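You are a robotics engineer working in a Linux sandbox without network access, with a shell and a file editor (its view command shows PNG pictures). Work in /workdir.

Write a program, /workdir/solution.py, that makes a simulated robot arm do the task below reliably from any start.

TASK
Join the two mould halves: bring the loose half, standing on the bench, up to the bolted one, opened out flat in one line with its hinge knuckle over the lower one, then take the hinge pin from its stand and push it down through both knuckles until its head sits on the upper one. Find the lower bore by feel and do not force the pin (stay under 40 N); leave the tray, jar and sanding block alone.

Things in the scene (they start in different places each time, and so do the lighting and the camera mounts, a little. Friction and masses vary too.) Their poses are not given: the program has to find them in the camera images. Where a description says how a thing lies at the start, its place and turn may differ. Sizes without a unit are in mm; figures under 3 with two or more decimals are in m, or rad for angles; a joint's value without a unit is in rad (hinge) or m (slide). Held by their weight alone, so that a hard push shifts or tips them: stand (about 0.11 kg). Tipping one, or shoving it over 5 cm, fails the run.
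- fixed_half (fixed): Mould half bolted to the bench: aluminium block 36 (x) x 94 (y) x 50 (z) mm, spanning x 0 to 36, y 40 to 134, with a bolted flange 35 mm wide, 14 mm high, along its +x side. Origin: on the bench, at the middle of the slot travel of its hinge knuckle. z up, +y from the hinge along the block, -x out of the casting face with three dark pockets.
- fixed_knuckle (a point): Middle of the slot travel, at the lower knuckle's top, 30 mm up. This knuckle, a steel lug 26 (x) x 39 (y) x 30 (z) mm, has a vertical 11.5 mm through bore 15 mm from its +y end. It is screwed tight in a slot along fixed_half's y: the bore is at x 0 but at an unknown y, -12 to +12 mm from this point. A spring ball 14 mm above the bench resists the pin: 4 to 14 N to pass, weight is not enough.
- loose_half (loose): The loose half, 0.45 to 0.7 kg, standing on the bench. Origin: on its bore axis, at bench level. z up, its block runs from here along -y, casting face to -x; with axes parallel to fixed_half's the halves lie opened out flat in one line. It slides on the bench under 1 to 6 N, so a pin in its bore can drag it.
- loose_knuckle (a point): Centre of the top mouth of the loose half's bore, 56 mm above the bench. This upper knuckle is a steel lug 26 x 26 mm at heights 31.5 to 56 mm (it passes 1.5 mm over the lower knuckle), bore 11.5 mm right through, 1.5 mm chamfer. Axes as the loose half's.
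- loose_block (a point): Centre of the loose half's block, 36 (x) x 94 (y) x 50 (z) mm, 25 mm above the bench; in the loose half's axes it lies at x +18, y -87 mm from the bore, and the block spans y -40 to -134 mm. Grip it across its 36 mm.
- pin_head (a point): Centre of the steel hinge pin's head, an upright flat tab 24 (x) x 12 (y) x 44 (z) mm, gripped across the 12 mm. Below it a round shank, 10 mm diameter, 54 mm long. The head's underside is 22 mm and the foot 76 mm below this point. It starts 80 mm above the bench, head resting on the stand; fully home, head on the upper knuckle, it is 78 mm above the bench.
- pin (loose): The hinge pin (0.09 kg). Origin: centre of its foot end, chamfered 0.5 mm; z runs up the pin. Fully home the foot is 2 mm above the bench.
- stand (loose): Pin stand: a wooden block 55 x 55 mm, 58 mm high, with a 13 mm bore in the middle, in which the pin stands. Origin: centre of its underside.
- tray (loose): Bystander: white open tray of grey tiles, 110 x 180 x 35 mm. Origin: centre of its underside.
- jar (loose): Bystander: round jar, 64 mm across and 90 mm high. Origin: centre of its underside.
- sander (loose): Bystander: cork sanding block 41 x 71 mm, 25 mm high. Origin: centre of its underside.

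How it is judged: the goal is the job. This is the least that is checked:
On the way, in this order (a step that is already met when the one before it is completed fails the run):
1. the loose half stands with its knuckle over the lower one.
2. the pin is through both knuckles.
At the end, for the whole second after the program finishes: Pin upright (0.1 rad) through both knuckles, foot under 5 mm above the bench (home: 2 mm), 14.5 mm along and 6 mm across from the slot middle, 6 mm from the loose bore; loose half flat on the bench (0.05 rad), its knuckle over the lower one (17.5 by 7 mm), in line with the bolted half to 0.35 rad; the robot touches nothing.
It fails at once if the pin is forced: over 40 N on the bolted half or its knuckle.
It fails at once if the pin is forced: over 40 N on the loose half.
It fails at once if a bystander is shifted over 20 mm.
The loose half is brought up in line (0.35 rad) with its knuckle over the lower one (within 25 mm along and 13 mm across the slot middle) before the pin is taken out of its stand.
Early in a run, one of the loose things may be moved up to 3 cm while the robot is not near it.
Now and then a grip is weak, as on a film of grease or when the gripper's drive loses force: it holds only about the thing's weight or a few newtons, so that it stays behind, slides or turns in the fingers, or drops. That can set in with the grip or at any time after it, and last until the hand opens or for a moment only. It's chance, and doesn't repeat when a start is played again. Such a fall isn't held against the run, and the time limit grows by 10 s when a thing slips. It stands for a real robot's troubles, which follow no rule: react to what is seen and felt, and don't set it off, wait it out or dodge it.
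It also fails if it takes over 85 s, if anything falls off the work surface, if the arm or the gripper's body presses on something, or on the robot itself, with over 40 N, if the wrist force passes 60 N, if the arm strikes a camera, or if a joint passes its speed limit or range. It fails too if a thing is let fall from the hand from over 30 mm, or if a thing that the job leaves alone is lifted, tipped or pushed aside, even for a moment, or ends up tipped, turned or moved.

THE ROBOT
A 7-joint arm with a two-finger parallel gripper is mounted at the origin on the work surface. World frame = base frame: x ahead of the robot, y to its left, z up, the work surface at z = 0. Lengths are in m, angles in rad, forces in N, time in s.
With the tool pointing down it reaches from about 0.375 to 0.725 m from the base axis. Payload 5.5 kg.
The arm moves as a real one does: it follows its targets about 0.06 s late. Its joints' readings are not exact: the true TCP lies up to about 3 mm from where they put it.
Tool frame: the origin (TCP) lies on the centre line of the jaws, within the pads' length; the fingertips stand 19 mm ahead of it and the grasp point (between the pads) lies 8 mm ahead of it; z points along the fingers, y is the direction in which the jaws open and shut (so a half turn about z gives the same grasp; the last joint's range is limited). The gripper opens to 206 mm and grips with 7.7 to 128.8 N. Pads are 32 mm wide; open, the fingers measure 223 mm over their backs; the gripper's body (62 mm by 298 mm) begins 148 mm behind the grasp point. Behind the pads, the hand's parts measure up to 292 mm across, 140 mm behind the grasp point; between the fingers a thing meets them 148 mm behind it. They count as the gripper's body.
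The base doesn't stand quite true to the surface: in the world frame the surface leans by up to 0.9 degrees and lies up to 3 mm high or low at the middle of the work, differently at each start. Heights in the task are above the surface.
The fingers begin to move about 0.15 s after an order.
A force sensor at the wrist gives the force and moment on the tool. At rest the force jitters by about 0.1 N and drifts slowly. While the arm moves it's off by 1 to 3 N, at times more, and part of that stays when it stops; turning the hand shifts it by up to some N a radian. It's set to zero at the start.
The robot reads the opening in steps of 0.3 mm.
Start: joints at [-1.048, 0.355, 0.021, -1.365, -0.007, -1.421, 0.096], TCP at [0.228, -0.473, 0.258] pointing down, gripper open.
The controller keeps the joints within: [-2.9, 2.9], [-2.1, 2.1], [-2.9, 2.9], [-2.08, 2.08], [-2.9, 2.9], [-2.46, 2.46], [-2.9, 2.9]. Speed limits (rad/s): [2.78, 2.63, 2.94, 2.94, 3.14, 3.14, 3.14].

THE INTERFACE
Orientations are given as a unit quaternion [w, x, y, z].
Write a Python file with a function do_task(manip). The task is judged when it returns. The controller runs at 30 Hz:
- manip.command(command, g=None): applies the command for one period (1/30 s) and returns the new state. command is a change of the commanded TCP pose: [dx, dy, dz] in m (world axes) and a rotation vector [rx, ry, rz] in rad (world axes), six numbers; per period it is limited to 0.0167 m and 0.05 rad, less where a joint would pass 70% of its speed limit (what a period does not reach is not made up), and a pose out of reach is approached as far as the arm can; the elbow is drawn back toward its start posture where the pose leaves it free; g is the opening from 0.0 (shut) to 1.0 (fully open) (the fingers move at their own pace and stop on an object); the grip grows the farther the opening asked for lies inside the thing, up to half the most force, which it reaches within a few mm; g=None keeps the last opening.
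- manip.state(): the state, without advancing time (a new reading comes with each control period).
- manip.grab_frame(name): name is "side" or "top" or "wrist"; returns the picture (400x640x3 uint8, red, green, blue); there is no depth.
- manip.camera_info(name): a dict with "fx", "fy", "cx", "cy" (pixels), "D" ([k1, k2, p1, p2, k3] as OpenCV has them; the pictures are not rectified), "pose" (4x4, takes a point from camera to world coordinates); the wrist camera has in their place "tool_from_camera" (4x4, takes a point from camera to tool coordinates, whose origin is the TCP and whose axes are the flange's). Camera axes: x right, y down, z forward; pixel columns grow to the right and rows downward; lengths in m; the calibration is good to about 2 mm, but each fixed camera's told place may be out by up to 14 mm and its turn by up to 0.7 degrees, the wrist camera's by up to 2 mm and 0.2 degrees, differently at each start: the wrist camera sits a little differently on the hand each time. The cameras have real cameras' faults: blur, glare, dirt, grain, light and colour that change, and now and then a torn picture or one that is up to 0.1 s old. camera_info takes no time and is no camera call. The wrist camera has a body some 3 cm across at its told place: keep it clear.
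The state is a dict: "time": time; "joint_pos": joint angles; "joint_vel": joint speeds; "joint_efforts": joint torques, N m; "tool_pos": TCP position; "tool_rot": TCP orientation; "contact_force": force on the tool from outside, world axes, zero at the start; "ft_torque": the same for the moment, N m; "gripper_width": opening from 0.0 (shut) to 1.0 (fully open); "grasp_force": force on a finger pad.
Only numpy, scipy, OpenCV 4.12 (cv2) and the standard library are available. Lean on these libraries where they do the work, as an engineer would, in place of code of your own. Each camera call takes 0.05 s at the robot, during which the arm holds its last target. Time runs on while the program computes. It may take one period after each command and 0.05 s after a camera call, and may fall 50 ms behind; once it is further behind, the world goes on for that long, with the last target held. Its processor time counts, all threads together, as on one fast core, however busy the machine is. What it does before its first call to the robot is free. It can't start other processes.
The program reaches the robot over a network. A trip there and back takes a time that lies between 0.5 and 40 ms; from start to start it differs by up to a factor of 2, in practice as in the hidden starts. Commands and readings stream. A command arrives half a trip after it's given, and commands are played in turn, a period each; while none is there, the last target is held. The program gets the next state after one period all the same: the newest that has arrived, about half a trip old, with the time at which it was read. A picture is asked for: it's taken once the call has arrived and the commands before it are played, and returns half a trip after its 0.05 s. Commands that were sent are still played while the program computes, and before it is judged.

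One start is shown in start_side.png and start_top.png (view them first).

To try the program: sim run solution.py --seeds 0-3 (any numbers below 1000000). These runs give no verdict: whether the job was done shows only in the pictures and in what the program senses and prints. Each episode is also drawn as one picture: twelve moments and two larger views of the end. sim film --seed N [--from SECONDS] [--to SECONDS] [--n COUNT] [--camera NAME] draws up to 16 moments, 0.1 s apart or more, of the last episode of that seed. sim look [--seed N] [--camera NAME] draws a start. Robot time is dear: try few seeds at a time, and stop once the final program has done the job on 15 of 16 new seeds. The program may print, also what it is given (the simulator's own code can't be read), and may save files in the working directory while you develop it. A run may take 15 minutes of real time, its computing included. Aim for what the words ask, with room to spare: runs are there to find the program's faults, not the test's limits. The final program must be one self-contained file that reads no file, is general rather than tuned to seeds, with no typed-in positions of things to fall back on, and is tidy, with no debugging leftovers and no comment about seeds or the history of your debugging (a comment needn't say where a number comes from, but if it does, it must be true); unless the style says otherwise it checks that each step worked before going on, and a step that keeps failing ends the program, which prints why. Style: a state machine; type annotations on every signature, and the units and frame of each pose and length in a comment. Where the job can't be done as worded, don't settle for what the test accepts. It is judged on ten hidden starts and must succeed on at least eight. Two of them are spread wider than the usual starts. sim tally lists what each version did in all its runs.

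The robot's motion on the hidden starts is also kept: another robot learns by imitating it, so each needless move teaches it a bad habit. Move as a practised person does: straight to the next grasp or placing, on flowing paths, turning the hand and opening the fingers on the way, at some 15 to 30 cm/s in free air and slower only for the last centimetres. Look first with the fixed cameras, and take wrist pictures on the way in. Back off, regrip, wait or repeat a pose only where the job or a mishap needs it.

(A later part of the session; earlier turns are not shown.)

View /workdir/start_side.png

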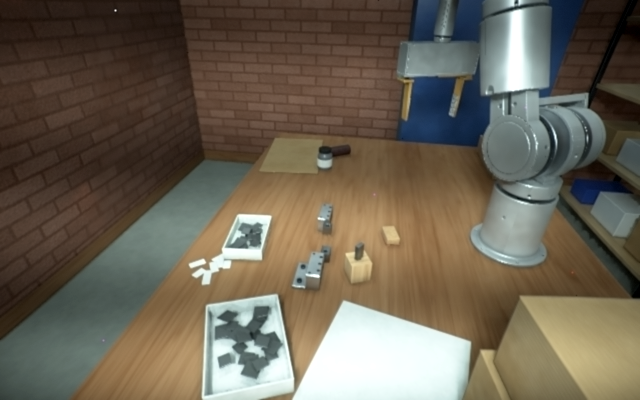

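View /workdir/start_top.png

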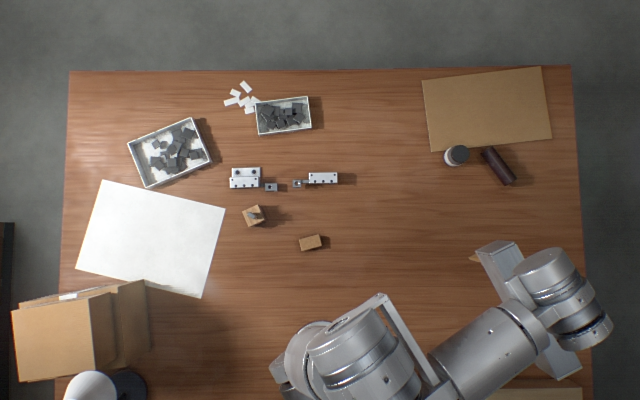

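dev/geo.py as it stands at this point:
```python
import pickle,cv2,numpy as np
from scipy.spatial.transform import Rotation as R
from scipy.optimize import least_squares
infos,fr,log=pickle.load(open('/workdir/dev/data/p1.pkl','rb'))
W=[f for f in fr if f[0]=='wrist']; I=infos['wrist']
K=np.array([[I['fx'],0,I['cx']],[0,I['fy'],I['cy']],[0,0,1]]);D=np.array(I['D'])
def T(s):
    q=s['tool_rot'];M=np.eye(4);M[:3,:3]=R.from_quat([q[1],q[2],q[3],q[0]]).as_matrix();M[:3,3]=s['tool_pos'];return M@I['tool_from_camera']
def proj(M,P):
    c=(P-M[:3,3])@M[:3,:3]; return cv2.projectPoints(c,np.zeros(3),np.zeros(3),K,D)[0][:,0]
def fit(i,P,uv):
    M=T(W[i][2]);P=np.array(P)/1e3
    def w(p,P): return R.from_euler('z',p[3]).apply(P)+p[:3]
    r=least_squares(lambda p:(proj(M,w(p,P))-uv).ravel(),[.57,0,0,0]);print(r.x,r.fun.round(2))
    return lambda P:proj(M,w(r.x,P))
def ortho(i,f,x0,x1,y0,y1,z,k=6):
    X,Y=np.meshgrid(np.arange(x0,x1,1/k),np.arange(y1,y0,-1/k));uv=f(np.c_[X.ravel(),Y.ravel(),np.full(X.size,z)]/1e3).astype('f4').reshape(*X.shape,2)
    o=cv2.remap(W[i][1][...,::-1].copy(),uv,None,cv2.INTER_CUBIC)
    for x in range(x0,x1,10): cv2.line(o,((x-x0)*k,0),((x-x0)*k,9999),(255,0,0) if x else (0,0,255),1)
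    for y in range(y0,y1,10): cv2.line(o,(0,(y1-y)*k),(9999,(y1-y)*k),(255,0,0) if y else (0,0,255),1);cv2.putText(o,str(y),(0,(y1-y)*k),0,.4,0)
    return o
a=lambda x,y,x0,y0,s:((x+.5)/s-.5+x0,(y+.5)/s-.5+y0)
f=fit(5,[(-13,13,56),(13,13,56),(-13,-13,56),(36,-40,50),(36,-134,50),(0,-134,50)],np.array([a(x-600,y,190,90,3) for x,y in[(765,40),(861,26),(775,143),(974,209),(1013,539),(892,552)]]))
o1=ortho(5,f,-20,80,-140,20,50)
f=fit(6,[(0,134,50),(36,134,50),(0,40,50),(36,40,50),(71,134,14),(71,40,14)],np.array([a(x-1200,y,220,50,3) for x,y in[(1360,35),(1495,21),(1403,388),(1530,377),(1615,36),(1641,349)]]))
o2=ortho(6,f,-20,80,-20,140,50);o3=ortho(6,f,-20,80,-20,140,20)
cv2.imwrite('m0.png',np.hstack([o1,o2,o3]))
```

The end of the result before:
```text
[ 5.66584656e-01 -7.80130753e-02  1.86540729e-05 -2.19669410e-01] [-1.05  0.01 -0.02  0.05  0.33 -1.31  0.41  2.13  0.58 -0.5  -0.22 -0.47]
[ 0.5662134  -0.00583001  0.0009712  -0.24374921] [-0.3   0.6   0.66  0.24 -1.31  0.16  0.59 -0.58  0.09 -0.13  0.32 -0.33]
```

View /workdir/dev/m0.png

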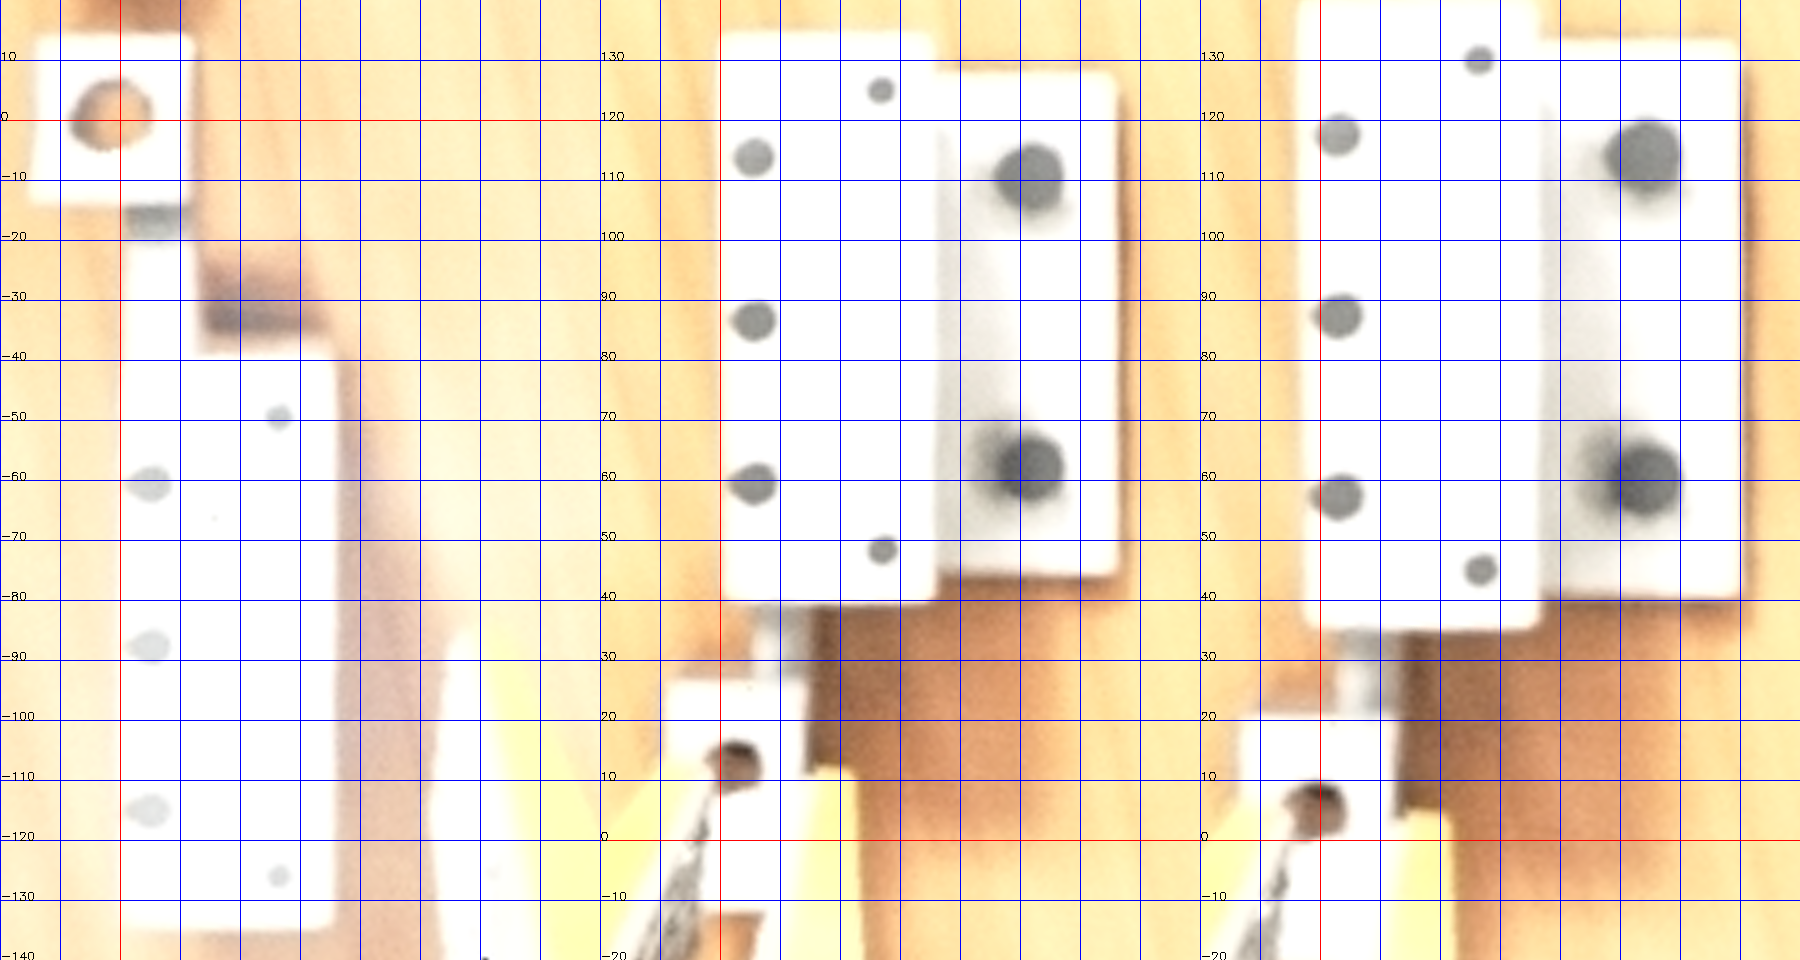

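```bash
cd /workdir/dev; cat > vision.py <<'E'
from __future__ import annotations
from dataclasses import dataclass, field
from enum import Enum, IntEnum, auto
from typing import Any, Callable, Optional, Sequence
import cv2
import numpy as np
from scipy.optimize import least_squares
from scipy.spatial.transform import Rotation
cv2.setNumThreads(1)
Array = np.ndarray
MM = 1e-3
FINGERTIP = 19 * MM
PAD_HALF_WIDTH = 16 * MM
#<<VISION
# ------------------------------------------------------------------ shapes of the parts


class Cue(IntEnum):
    """How an edge shows in a picture. Only upward faces look grey: the sides mirror the bench."""

    METAL = 0   # greyer than the wood on the inner side
    BRIGHT = 1  # brighter on the inner side
    ANY = 2     # any change of colour


@dataclass
class Shape:
    """Points along the edges of a part's upward faces."""

    points: Array   # (N, 3) m, part frame
    inward: Array   # (N, 3) unit normals of the edges, pointing into the face, part frame
    cues: Array     # (N,) Cue of each point
    slides: Array   # (N,) 1 where the point moves with the knuckle's slot travel, else 0

    def __add__(self, other: Shape) -> Shape:
        return Shape(*(np.concatenate([a, b]) for a, b in zip(vars(self).values(), vars(other).values())))


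def polyline(corners: Sequence[tuple[float, float]], z: float, cue: Cue = Cue.METAL,
             slides: bool = False, step: float = 4.0) -> Shape:
    """Edge through corners listed anticlockwise round a face at height z (all mm, part frame)."""
    points, inward = [], []
    for a, b in zip(np.array(corners[:-1], float), np.array(corners[1:], float)):
        length = float(np.linalg.norm(b - a))
        along = (b - a) / length
        for s in np.linspace(2.0, length - 2.0, max(2, round(length / step))):
            points.append([*(a + s * along), z])
            inward.append([-along[1], along[0], 0.0])
    count = len(points)
    return Shape(np.array(points) * MM, np.array(inward), np.full(count, cue), np.full(count, float(slides)))


def rectangle(x0: float, x1: float, y0: float, y1: float, z: float, cue: Cue = Cue.METAL,
              slides: bool = False, step: float = 4.0) -> Shape:
    """Outline of a rectangular face (mm, part frame)."""
    return polyline([(x0, y0), (x1, y0), (x1, y1), (x0, y1), (x0, y0)], z, cue, slides, step)


def dark_disc(x: float, y: float, z: float, radius: float, slides: bool = False) -> Shape:
    """Rim of a hole or bolt head that is darker than the face round it (mm, part frame)."""
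    angles = np.arange(8) * np.pi / 4
    out = np.c_[np.cos(angles), np.sin(angles), np.zeros(8)]
    return Shape(([x, y, z] + radius * out) * MM, out, np.full(8, Cue.BRIGHT), np.full(8, float(slides)))


def block_holes(side: float) -> Shape:
    """The five holes on a block's top, as measured in wrist pictures; side is the sign of its y."""
    holes = [dark_disc(5.5, side * y, 50, 4.0) for y in (60, 87, 114)]
    holes += [dark_disc(27, side * y, 50, 2.8) for y in (49, 125)]
    return sum(holes[1:], holes[0])


LOOSE_SHAPE = (polyline([(0, -40), (0, -134), (36, -134), (36, -40), (14, -40)], 50)
               + rectangle(-13, 13, -13, 13, 56, step=3.0) + block_holes(-1))
LOWER_LUG_SHAPE = rectangle(-13, 13, -24, 15, 30, slides=True, step=3.0) + dark_disc(0, 0, 30, 5.75, slides=True)
FIXED_BODY_SHAPE = (polyline([(36, 134), (0, 134), (0, 40), (36, 40)], 50)
                    + polyline([(42, 40), (71, 40), (71, 134), (42, 134)], 14)
                    + block_holes(1) + dark_disc(53.5, 60, 22, 7.0) + dark_disc(53.5, 114, 22, 7.0))
FIXED_SHAPE = FIXED_BODY_SHAPE + LOWER_LUG_SHAPE
STAND_SHAPE = rectangle(-27.5, 27.5, -27.5, 27.5, 58, Cue.ANY)
TAB_SHAPE = rectangle(-12, 12, -6, 6, 102, step=1.5)   # the pin's top, from the stand's origin


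@dataclass
class Pose:
    """Where a part stands, and how well a picture bears that out."""

    pos: Array           # (3,) m, world frame: the part's origin
    yaw: float           # rad about world z
    slot: float = 0.0    # m along the part's y: travel of the lower knuckle
    score: float = 0.0   # 0..1

    def to_world(self, local: Array) -> Array:
        """Points in the part frame (m) to the world frame (m)."""
        return self.pos + turned(local, self.yaw)

    def place(self, shape: Shape) -> Array:
        """The shape's points in the world frame (m)."""
        return self.to_world(shape.points + np.outer(shape.slides, [0.0, self.slot, 0.0]))


def turned(vectors: Array, yaw: float) -> Array:
    """Vectors (..., 3) turned by yaw (rad) about z."""
    c, s = np.cos(yaw), np.sin(yaw)
    return np.asarray(vectors) @ np.array([[c, s, 0.0], [-s, c, 0.0], [0.0, 0.0, 1.0]])


def wrapped(angle: float, period: float = 2 * np.pi) -> float:
    """The angle (rad) brought into half a period either side of zero."""
    return (angle + period / 2) % period - period / 2


# ------------------------------------------------------------------ vision


class View:
    """One picture with its camera, in which shapes can be searched for and fitted."""

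    def __init__(self, image: Array, info: dict[str, Any], pose: Array) -> None:
        """pose: 4x4, camera to world frame, m."""
        self.image = cv2.GaussianBlur(image.astype(np.float32), (0, 0), 0.7)
        self.matrix = np.array([[info["fx"], 0, info["cx"]], [0, info["fy"], info["cy"]], [0, 0, 1.0]])
        self.distortion = np.asarray(info["D"], float)
        self.rotation, self.centre = pose[:3, :3], pose[:3, 3]
        self.clear = np.zeros(image.shape[:2], np.uint8)   # 1 where the hand doesn't block the view
        self.clear[3:-3, 3:-3] = 1

    def project(self, points: Array) -> Array:
        """World points (N, 3) in m to pixels (N, 2)."""
        local = (points - self.centre) @ self.rotation
        flat = local[:, :2] / np.maximum(local[:, 2:], 1e-3)
        r2 = np.sum(flat ** 2, axis=1, keepdims=True)
        k1, k2, _, _, k3 = self.distortion
        return flat * (1 + r2 * (k1 + r2 * (k2 + r2 * k3))) * np.diag(self.matrix)[:2] + self.matrix[:2, 2]

    def block(self, solid: Array) -> None:
        """Ignore what lies behind a convex solid given by its corners (m, world frame)."""
        cv2.fillConvexPoly(self.clear, cv2.convexHull(np.int32(np.round(self.project(solid)))), 0)

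    def sees(self, pixels: Array) -> Array:
        """Which of the pixels (N, 2) lie in the picture's clear part."""
        columns, rows = np.int32(np.clip(pixels, 0, np.array(self.clear.shape[::-1]) - 1)).T
        return self.clear[rows, columns] > 0

    def plan_view(self, centre: Array, half: Array, cell: float) -> tuple[Array, Array]:
        """The picture laid on the level plane through centre (m, world frame), and its clear part.

        Columns run along world x and rows along y, half (2,) cells each way; cell is in m.
        """
        corner = centre - np.r_[half * cell, 0.0] - self.centre
        rays = self.rotation.T @ np.c_[[cell, 0, 0], [0, cell, 0], corner]
        maps = cv2.initUndistortRectifyMap(self.matrix, self.distortion, np.linalg.inv(rays), np.eye(3),
                                           tuple(int(n) for n in 2 * half + 1), cv2.CV_32FC1)
        return (cv2.remap(self.image, *maps, cv2.INTER_LINEAR, borderMode=cv2.BORDER_REPLICATE),
                cv2.remap(self.clear, *maps, cv2.INTER_NEAREST))

    def match(self, shape: Shape, centre: Array, reach: Array, yaws: Array, cell: float) -> tuple[Array, Array]:
        """Best edge agreement (0..1) over the yaws, and that yaw (rad), for a grid of places.

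        The grid holds the middle of the shape within reach (2,) m of centre (m, world frame, at
        bench level), in steps of cell (m).
        """
        level = centre + [0.0, 0.0, float(np.median(shape.points[:, 2]))]
        local = shape.points - middle(shape)
        offsets = []
        for yaw in yaws:
            rays = centre + turned(local, yaw) - self.centre
            on_plane = self.centre + rays * (level[2] - self.centre[2]) / rays[:, 2:]
            offsets.append(np.int32(np.round((on_plane - level)[:, :2] / cell)))
        radius = np.abs(offsets).max(axis=(0, 1))
        plan, clear = self.plan_view(level, np.int32(np.round(reach / cell)) + radius, cell)
        fields = {cue: edge_field(plan, clear, Cue(cue)) for cue in np.unique(shape.cues)}
        scores = []
        for yaw, offset in zip(yaws, offsets):
            angles = np.arctan2(shape.inward[:, 1], shape.inward[:, 0]) + yaw
            angles = np.where(shape.cues == Cue.ANY, 2 * angles, angles)
            columns, rows = (offset + radius).T
            score = 0.0
            for cue, edges in fields.items():
                template = np.zeros((*(2 * radius[::-1] + 1), 2), np.float32)
                own = shape.cues == cue
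                np.add.at(template, (rows[own], columns[own]), np.c_[np.cos(angles), np.sin(angles)][own])
                score = score + cv2.matchTemplate(edges, template, cv2.TM_CCORR)
            scores.append(score / len(angles))
        return np.max(scores, axis=0), np.asarray(yaws)[np.argmax(scores, axis=0)]

    def edge_offsets(self, shape: Shape, pose: Pose, span: float) -> tuple[Array, Array, Array]:
        """Seek each edge point up to span pixels along its normal.

        Returns the edge pixels (N, 2), the unit normals in the picture (N, 2) and weights (N,),
        which are zero for hidden or missing edges.
        """
        points = pose.place(shape)
        pixels = self.project(points)
        along = self.project(points + MM * turned(np.cross(shape.inward, [0, 0, 1]), pose.yaw)) - pixels
        normals = along[:, ::-1] * [1, -1] / np.linalg.norm(along, axis=1, keepdims=True)
        steps = np.arange(-span - 1.5, span + 1.6, 0.5)
        rungs = np.float32(pixels[:, None] + steps[:, None] * normals[:, None])
        colours = cv2.remap(self.image, rungs, None, cv2.INTER_LINEAR, borderMode=cv2.BORDER_REPLICATE)
        change = colours[:, 4:] - colours[:, :-4]
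        outside = colours[shape.cues != Cue.BRIGHT, 0]
        slope = np.select([shape.cues[:, None] == Cue.METAL, shape.cues[:, None] == Cue.BRIGHT],
                          [greyness(change, outside), change.mean(axis=2)], np.abs(change).mean(axis=2))
        steps = steps[2:-2]
        best = 1 + np.argmax((slope * np.exp(-0.5 * (steps / span) ** 2))[:, 1:-1], axis=1)
        before, peak, after = (slope[np.arange(len(best)), best + k] for k in (-1, 0, 1))
        shift = np.clip(0.5 * (before - after) / np.minimum(before - 2 * peak + after, -1e-6), -1, 1)
        weights = np.clip((peak - EDGE_FLOOR) / (peak + EDGE_FLOOR + 1e-6), 0, 1) * (peak > EDGE_FLOOR)
        weights = weights * (np.abs(shift) < 1) * self.sees(pixels)
        return pixels + (steps[best] + 0.5 * shift)[:, None] * normals, normals, weights

    def fit(self, shape: Shape, guess: Pose, height_doubt: float, spans: Sequence[float] = (4, 2.5, 1.5)) -> Pose:
        """Refine a pose on the picture's edges. height_doubt (m) is how far guess may be out in z.

        The score is the share of the visible edge that is found where the pose puts it.
        """
        def pose_of(p: Array) -> Pose:
            return Pose(guess.pos + MM * p[:3], guess.yaw + 0.01 * p[3], guess.slot + MM * p[4])

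        # mm in x, y, z; yaw in 0.01 rad; mm of slot travel; pixels by which glare swells the faces.
        params, doubts = np.zeros(6), np.array([30, 30, height_doubt / MM, 50, 30, 1.0])
        swells = shape.cues != Cue.ANY
        for span in spans:
            edges, normals, weights = self.edge_offsets(shape, pose_of(params), span)

            def gaps(p: Array) -> Array:
                return np.sum((self.project(pose_of(p).place(shape)) - edges) * normals, axis=1) - p[5] * swells

            params = least_squares(lambda p: np.r_[weights * gaps(p), 0.5 * p / doubts], params,
                                   loss="soft_l1", f_scale=0.15 * span, max_nfev=6).x
        pose = pose_of(params)
        visible = self.sees(self.project(pose.place(shape)))
        found = (weights > 0.15) & (np.abs(gaps(params)) < 0.8)
        pose.score = float(found.sum() / max(visible.sum(), 0.5 * len(visible)))
        return pose


EDGE_FLOOR = 3.0   # grey levels over two pixels: weaker steps are grain


def middle(shape: Shape) -> Array:
    """Middle of the shape's outline at bench level (m, part frame)."""
    return (shape.points.min(axis=0) + shape.points.max(axis=0)) * [0.5, 0.5, 0.0]


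def greyness(colours: Array, background: Array) -> Array:
    """Blue in excess of the background's tint, so that wood comes to nothing in light and in shade."""
    tint = np.median(background[..., 2] / (background[..., 0] + 1.0))
    return colours[..., 2] - float(np.clip(tint, 0.4, 0.9)) * colours[..., 0]


def edge_field(plan: Array, clear: Array, cue: Cue) -> Array:
    """Edge directions (rows, columns, 2) of a plan view, of unit length where they beat the grain."""
    if cue != Cue.ANY:
        plan = greyness(plan, plan[::4, ::4]) if cue == Cue.METAL else plan.mean(axis=2)
    plan = cv2.GaussianBlur(plan, (0, 0), 0.6)
    gx, gy = cv2.Sobel(plan, -1, 1, 0), cv2.Sobel(plan, -1, 0, 1)
    if cue == Cue.ANY:   # doubled angles, which have no sign
        power = np.sum(gx * gx + gy * gy, axis=2)
        edges = np.dstack([np.sum(gx * gx - gy * gy, axis=2), np.sum(2 * gx * gy, axis=2)])
        scale = power + 4 * np.median(power[::3, ::3]) + 100
    else:
        power = gx * gx + gy * gy
        edges = np.dstack([gx, gy])
        scale = np.sqrt(power + 16 * np.median(power[::3, ::3]) + 100)
    return np.float32(edges * (clear / scale)[..., None])


def peaks(scores: Array, centre: Array, cell: float, count: int) -> list[tuple[Array, tuple[int, int]]]:
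    """The highest local maxima of a grid of places: position (m, world frame) and grid index."""
    rows, columns = np.nonzero(scores == cv2.dilate(scores, np.ones((7, 7), np.uint8)))
    order = np.argsort(-scores[rows, columns])[:count]
    half = np.array(scores.shape) // 2
    return [(centre + cell * np.array([c - half[1], r - half[0], 0]), (r, c))
            for r, c in zip(rows[order], columns[order])]


def search(view: View, shape: Shape, centre: Array, reach: Array, yaws: Array, cell: float,
           count: int = 1) -> list[Pose]:
    """The best rough poses of a shape whose middle lies within reach (2,) m of centre (m, world frame)."""
    scores, best_yaws = view.match(shape, centre, reach, yaws, cell)
    return [Pose(place - turned(middle(shape), best_yaws[index]), float(best_yaws[index]), score=float(scores[index]))
            for place, index in peaks(scores, centre, cell, count)]


def search_pin(view: View, centre: Array, reach: Array, cell: float, count: int = 1) -> list[tuple[Pose, Pose]]:
    """The best rough (tab, stand) poses of a grey tab in the middle of a square; arguments as for search."""
    tab, tab_yaws = view.match(TAB_SHAPE, centre, reach, np.arange(12) * np.pi / 12, cell)
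    stand, stand_yaws = view.match(STAND_SHAPE, centre, reach, np.arange(9) * np.pi / 18, cell)
    both = np.sqrt(np.maximum(tab, 0) * np.maximum(cv2.dilate(stand, np.ones((3, 3), np.uint8)), 0))
    return [(Pose(place, float(tab_yaws[index]), score=float(both[index])), Pose(place, float(stand_yaws[index])))
            for place, index in peaks(both, centre, cell, count)]
#VISION>>
E
cat > t_top.py <<'E'
from vision import *
import pickle,time,sys
infos,fr,log=pickle.load(open('data/p1.pkl','rb'));I=infos['top']
def draw(im,v,shape,p,col,k,off):
    for u in v.project(p.place(shape)): cv2.circle(im,tuple(np.int32((u+.5-off)*k)),0,col,-1)
out=[]
for s in range(40):
    im=cv2.imread(f'looks/top_{s}.png');t=time.time()
    v=View(im[...,::-1],I,np.array(I['pose']));c=np.array([.52,0.05,0]);r=np.array([.28,.55]);Y=np.arange(48)*np.pi/24
    F=search(v,FIXED_SHAPE,c,r,Y,.004,3);L=search(v,LOOSE_SHAPE,c,r,Y,.004,3);S=search_pin(v,c,r,.003,3);t1=time.time()
    f=v.fit(FIXED_SHAPE,F[0],.002,(2,1.5));l=v.fit(LOOSE_SHAPE,L[0],.002,(2,1.5))
    print(s,[round(p.score,2) for p in F],[round(p.score,2) for p in L],[round(p[0].score,2) for p in S],'%.2f %.2f slot %.1f'%(f.score,l.score,f.slot*1e3),'t %.2f %.2f'%(t1-t,time.time()-t1),f.pos.round(3),round(wrapped(f.yaw),2),turned(l.pos-f.pos,-f.yaw).round(3)[:2],round(wrapped(l.yaw-f.yaw),2),S[0][0].pos.round(2)[:2],round(wrapped(S[0][0].yaw,np.pi),2))
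    o=cv2.resize(im[90:270,180:420],None,fx=2,fy=2);off=np.array([180,90])
    draw(o,v,FIXED_SHAPE,f,(0,0,255),2,off);draw(o,v,LOOSE_SHAPE,l,(0,255,0),2,off);draw(o,v,TAB_SHAPE,S[0][0],(255,0,0),2,off);draw(o,v,STAND_SHAPE,S[0][1],(255,0,0),2,off)
    out.append(o)
cv2.imwrite('m0.png',np.vstack([np.hstack(out[r*4:r*4+4]) for r in range(4)]))
E
python3 t_top.py
```

View /workdir/dev/m0.png

```text
0 [0.69, 0.4, 0.39] [0.73, 0.49, 0.49] [0.86, 0.59, 0.55] 0.92 0.96 slot 7.3 t 1.59 0.03 [ 0.571 -0.004  0.   ] -0.25 [ 0.017 -0.07 ] 0.02 [0.55 0.34] 0.79
1 [0.73, 0.44, 0.4] [0.71, 0.49, 0.48] [0.87, 0.65, 0.59] 0.89 0.91 slot -6.0 t 1.36 0.02 [0.621 0.141 0.001] 0.12 [-0.003 -0.062] 0.02 [0.44 0.19] -0.52
2 [0.77, 0.43, 0.35] [0.66, 0.45, 0.43] [0.78, 0.56, 0.54] 0.93 0.96 slot 1.2 t 1.40 0.03 [0.641 0.055 0.   ] -0.21 [ 0.009 -0.093] -0.11 [0.45 0.21] 1.05
3 [0.7, 0.38, 0.37] [0.73, 0.48, 0.47] [0.87, 0.63, 0.57] 0.92 0.93 slot -9.4 t 1.49 0.03 [0.489 0.072 0.   ] -0.02 [-0.004 -0.075] 0.12 [0.42 0.19] -0.52
4 [0.74, 0.46, 0.39] [0.75, 0.5, 0.49] [0.86, 0.57, 0.56] 0.88 0.94 slot 3.2 t 1.45 0.03 [ 0.66   0.071 -0.   ] -0.19 [-0.005 -0.058] 0.18 [0.41 0.18] 0.52
5 [0.7, 0.43, 0.41] [0.71, 0.53, 0.49] [0.87, 0.59, 0.57] 0.88 0.95 slot -9.8 t 1.43 0.02 [0.508 0.05  0.   ] -0.13 [-0.004 -0.077] -0.23 [0.42 0.14] 0.0
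6 [0.68, 0.37, 0.33] [0.7, 0.5, 0.44] [0.8, 0.5, 0.49] 0.85 0.89 slot 10.1 t 1.46 0.03 [0.533 0.068 0.   ] -0.11 [ 0.006 -0.069] 0.09 [0.36 0.28] -0.79
7 [0.72, 0.4, 0.4] [0.73, 0.53, 0.46] [0.86, 0.57, 0.55] 0.88 0.90 slot -5.5 t 1.54 0.04 [ 0.606 -0.     0.   ] -0.18 [ 0.015 -0.101] 0.15 [0.38 0.27] 0.52
8 [0.7, 0.39, 0.39] [0.76, 0.49, 0.46] [0.88, 0.56, 0.56] 0.88 0.91 slot 8.9 t 1.73 0.03 [ 0.542  0.145 -0.   ] 0.04 [-0.004 -0.077] -0.19 [0.34 0.29] 0.0
9 [0.66, 0.33, 0.33] [0.65, 0.45, 0.42] [0.64, 0.53, 0.52] 0.88 0.93 slot 5.1 t 1.76 0.03 [ 0.634 -0.041  0.   ] 0.05 [ 0.017 -0.057] -0.24 [0.34 0.31] -0.79
10 [0.8, 0.4, 0.38] [0.71, 0.49, 0.48] [0.87, 0.57, 0.56] 0.92 0.94 slot 0.3 t 1.75 0.03 [ 0.52  -0.076 -0.   ] -0.16 [-0.014 -0.065] -0.04 [0.38 0.18] -0.26
11 [0.74, 0.43, 0.42] [0.7, 0.51, 0.5] [0.55, 0.52, 0.52] 0.95 0.94 slot -7.4 t 1.72 0.03 [ 0.541 -0.044  0.   ] -0.23 [ 0.016 -0.094] 0.22 [ 0.55 -0.25] 0.26
12 [0.76, 0.36, 0.36] [0.73, 0.49, 0.45] [0.86, 0.59, 0.59] 0.93 0.94 slot -4.3 t 1.66 0.03 [0.485 0.    0.001] -0.19 [-0.01  -0.068] 0.2 [0.35 0.26] -0.26
13 [0.69, 0.34, 0.34] [0.68, 0.44, 0.43] [0.84, 0.5, 0.5] 0.84 0.91 slot 3.6 t 1.70 0.03 [ 0.599 -0.029  0.   ] -0.13 [ 0.017 -0.069] 0.21 [0.5  0.16] -0.26
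14 [0.76, 0.45, 0.4] [0.72, 0.51, 0.47] [0.79, 0.6, 0.56] 0.90 0.88 slot 2.9 t 1.59 0.03 [ 0.661 -0.005  0.001] 0.1 [ 0.002 -0.063] -0.02 [0.34 0.29] 0.26
15 [0.76, 0.38, 0.38] [0.71, 0.5, 0.49] [0.87, 0.65, 0.65] 0.89 0.94 slot 2.2 t 1.54 0.03 [ 0.491  0.047 -0.   ] -0.2 [-0.014 -0.063] -0.02 [0.38 0.15] -0.52
16 [0.77, 0.38, 0.37] [0.68, 0.46, 0.43] [0.82, 0.57, 0.55] 0.93 0.95 slot 1.6 t 1.59 0.03 [0.463 0.149 0.   ] -0.12 [-0.018 -0.059] -0.22 [0.35 0.22] 0.0
17 [0.74, 0.4, 0.4] [0.74, 0.52, 0.48] [0.87, 0.57, 0.56] 0.91 0.91 slot -6.8 t 1.58 0.03 [0.514 0.073 0.   ] -0.12 [-0.005 -0.078] 0.12 [0.43 0.13] -0.26
18 [0.65, 0.41, 0.36] [0.68, 0.45, 0.42] [0.84, 0.53, 0.5] 0.88 0.94 slot 11.0 t 1.57 0.03 [0.652 0.041 0.   ] -0.2 [ 0.003 -0.068] -0.01 [0.52 0.1 ] 0.0
19 [0.75, 0.41, 0.41] [0.72, 0.53, 0.51] [0.78, 0.56, 0.55] 0.91 0.94 slot -4.5 t 1.57 0.03 [ 0.617  0.109 -0.   ] -0.22 [ 0.008 -0.06 ] -0.09 [0.43 0.34] 0.26
20 [0.72, 0.4, 0.38] [0.72, 0.47, 0.46] [0.86, 0.59, 0.56] 0.91 0.93 slot -1.5 t 1.23 0.02 [ 0.568  0.106 -0.   ] -0.05 [-0.017 -0.093] 0.09 [0.5  0.14] 0.26
21 [0.8, 0.38, 0.37] [0.75, 0.47, 0.47] [0.86, 0.57, 0.54] 0.91 0.93 slot 3.5 t 1.54 0.02 [ 0.603  0.051 -0.   ] -0.23 [ 0.018 -0.078] 0.23 [0.51 0.21] 0.0
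22 [0.77, 0.37, 0.37] [0.68, 0.54, 0.52] [0.85, 0.56, 0.54] 0.86 0.87 slot -1.1 t 1.23 0.02 [0.653 0.084 0.   ] 0.01 [ 0.019 -0.058] -0.22 [0.49 0.1 ] 0.0
23 [0.76, 0.39, 0.38] [0.74, 0.54, 0.47] [0.86, 0.56, 0.56] 0.91 0.91 slot 2.5 t 1.50 0.02 [ 0.495 -0.032  0.   ] -0.22 [ 0.014 -0.091] 0.11 [0.49 0.17] -0.26
24 [0.74, 0.41, 0.4] [0.71, 0.47, 0.45] [0.88, 0.57, 0.57] 0.96 0.95 slot 1.5 t 1.48 0.03 [ 0.501  0.11  -0.   ] -0.05 [ 0.002 -0.056] 0.12 [0.4  0.13] -0.79
25 [0.64, 0.37, 0.37] [0.69, 0.47, 0.44] [0.86, 0.52, 0.49] 0.91 0.91 slot -10.1 t 1.62 0.03 [ 0.62  -0.096 -0.   ] -0.06 [-0.013 -0.048] -0.2 [0.37 0.23] -0.26
26 [0.72, 0.41, 0.37] [0.73, 0.52, 0.46] [0.88, 0.57, 0.55] 0.93 0.98 slot 7.7 t 1.65 0.04 [ 0.597  0.111 -0.   ] 0.02 [ 0.002 -0.068] 0.03 [0.35 0.22] 0.52
27 [0.67, 0.41, 0.39] [0.75, 0.5, 0.49] [0.84, 0.57, 0.53] 0.90 0.94 slot 9.9 t 1.60 0.03 [0.475 0.115 0.   ] -0.14 [ 0.011 -0.098] -0.1 [0.38 0.21] 1.05
28 [0.67, 0.46, 0.41] [0.7, 0.54, 0.52] [0.86, 0.56, 0.54] 0.93 0.96 slot -9.3 t 1.51 0.03 [ 0.529  0.005 -0.   ] -0.22 [-0.007 -0.054] 0.01 [0.54 0.19] 0.0
29 [0.64, 0.41, 0.39] [0.73, 0.51, 0.47] [0.85, 0.6, 0.55] 0.78 0.96 slot 4.0 t 1.44 0.02 [0.531 0.166 0.001] -0.12 [-0.02  -0.083] -0.23 [0.39 0.11] 0.79
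30 [0.75, 0.4, 0.38] [0.7, 0.47, 0.47] [0.8, 0.6, 0.59] 0.93 0.93 slot 5.7 t 1.04 0.02 [ 0.511 -0.024  0.   ] -0.0 [ 0.015 -0.086] -0.05 [0.36 0.28] 0.52
31 [0.74, 0.36, 0.35] [0.68, 0.45, 0.42] [0.83, 0.55, 0.51] 0.93 0.89 slot 3.2 t 1.08 0.02 [ 0.446 -0.008  0.   ] -0.03 [-0.018 -0.099] 0.24 [0.46 0.24] 0.0
32 [0.78, 0.39, 0.37] [0.7, 0.52, 0.48] [0.82, 0.56, 0.54] 0.90 0.97 slot 3.5 t 1.06 0.02 [0.582 0.052 0.   ] -0.12 [ 0.019 -0.054] 0.17 [0.42 0.12] 0.0
33 [0.73, 0.41, 0.4] [0.71, 0.51, 0.48] [0.85, 0.59, 0.56] 0.91 0.94 slot 0.6 t 1.01 0.02 [0.581 0.106 0.001] -0.17 [-0.006 -0.065] -0.14 [0.54 0.24] 0.0
34 [0.81, 0.39, 0.38] [0.72, 0.52, 0.51] [0.86, 0.57, 0.57] 0.95 0.95 slot 0.7 t 1.05 0.02 [ 0.462  0.034 -0.001] 0.03 [ 0.012 -0.053] 0.01 [0.35 0.21] 1.31
35 [0.65, 0.43, 0.43] [0.73, 0.48, 0.46] [0.73, 0.57, 0.57] 0.89 0.92 slot -11.3 t 1.08 0.02 [0.443 0.09  0.001] 0.15 [-0.019 -0.08 ] 0.16 [0.38 0.31] -0.26
36 [0.76, 0.4, 0.37] [0.73, 0.49, 0.49] [0.86, 0.59, 0.53] 0.93 0.95 slot 3.0 t 1.10 0.02 [0.432 0.163 0.001] -0.1 [ 0.    -0.076] -0.12 [0.36 0.27] -0.26
37 [0.68, 0.43, 0.38] [0.72, 0.46, 0.45] [0.74, 0.55, 0.5] 0.95 0.98 slot -4.8 t 1.10 0.02 [0.509 0.033 0.002] 0.06 [-0.002 -0.053] -0.15 [0.48 0.25] -1.05
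38 [0.67, 0.43, 0.38] [0.72, 0.5, 0.49] [0.84, 0.6, 0.6] 0.89 0.91 slot 10.2 t 1.10 0.02 [ 0.455  0.064 -0.   ] -0.0 [-0.018 -0.057] -0.04 [0.36 0.24] 0.0
39 [0.8, 0.42, 0.39] [0.71, 0.46, 0.45] [0.82, 0.56, 0.55] 0.95 0.88 slot 0.8 t 1.11 0.02 [0.433 0.076 0.001] -0.14 [ 0.012 -0.095] 0.23 [0.42 0.29] -0.26
```

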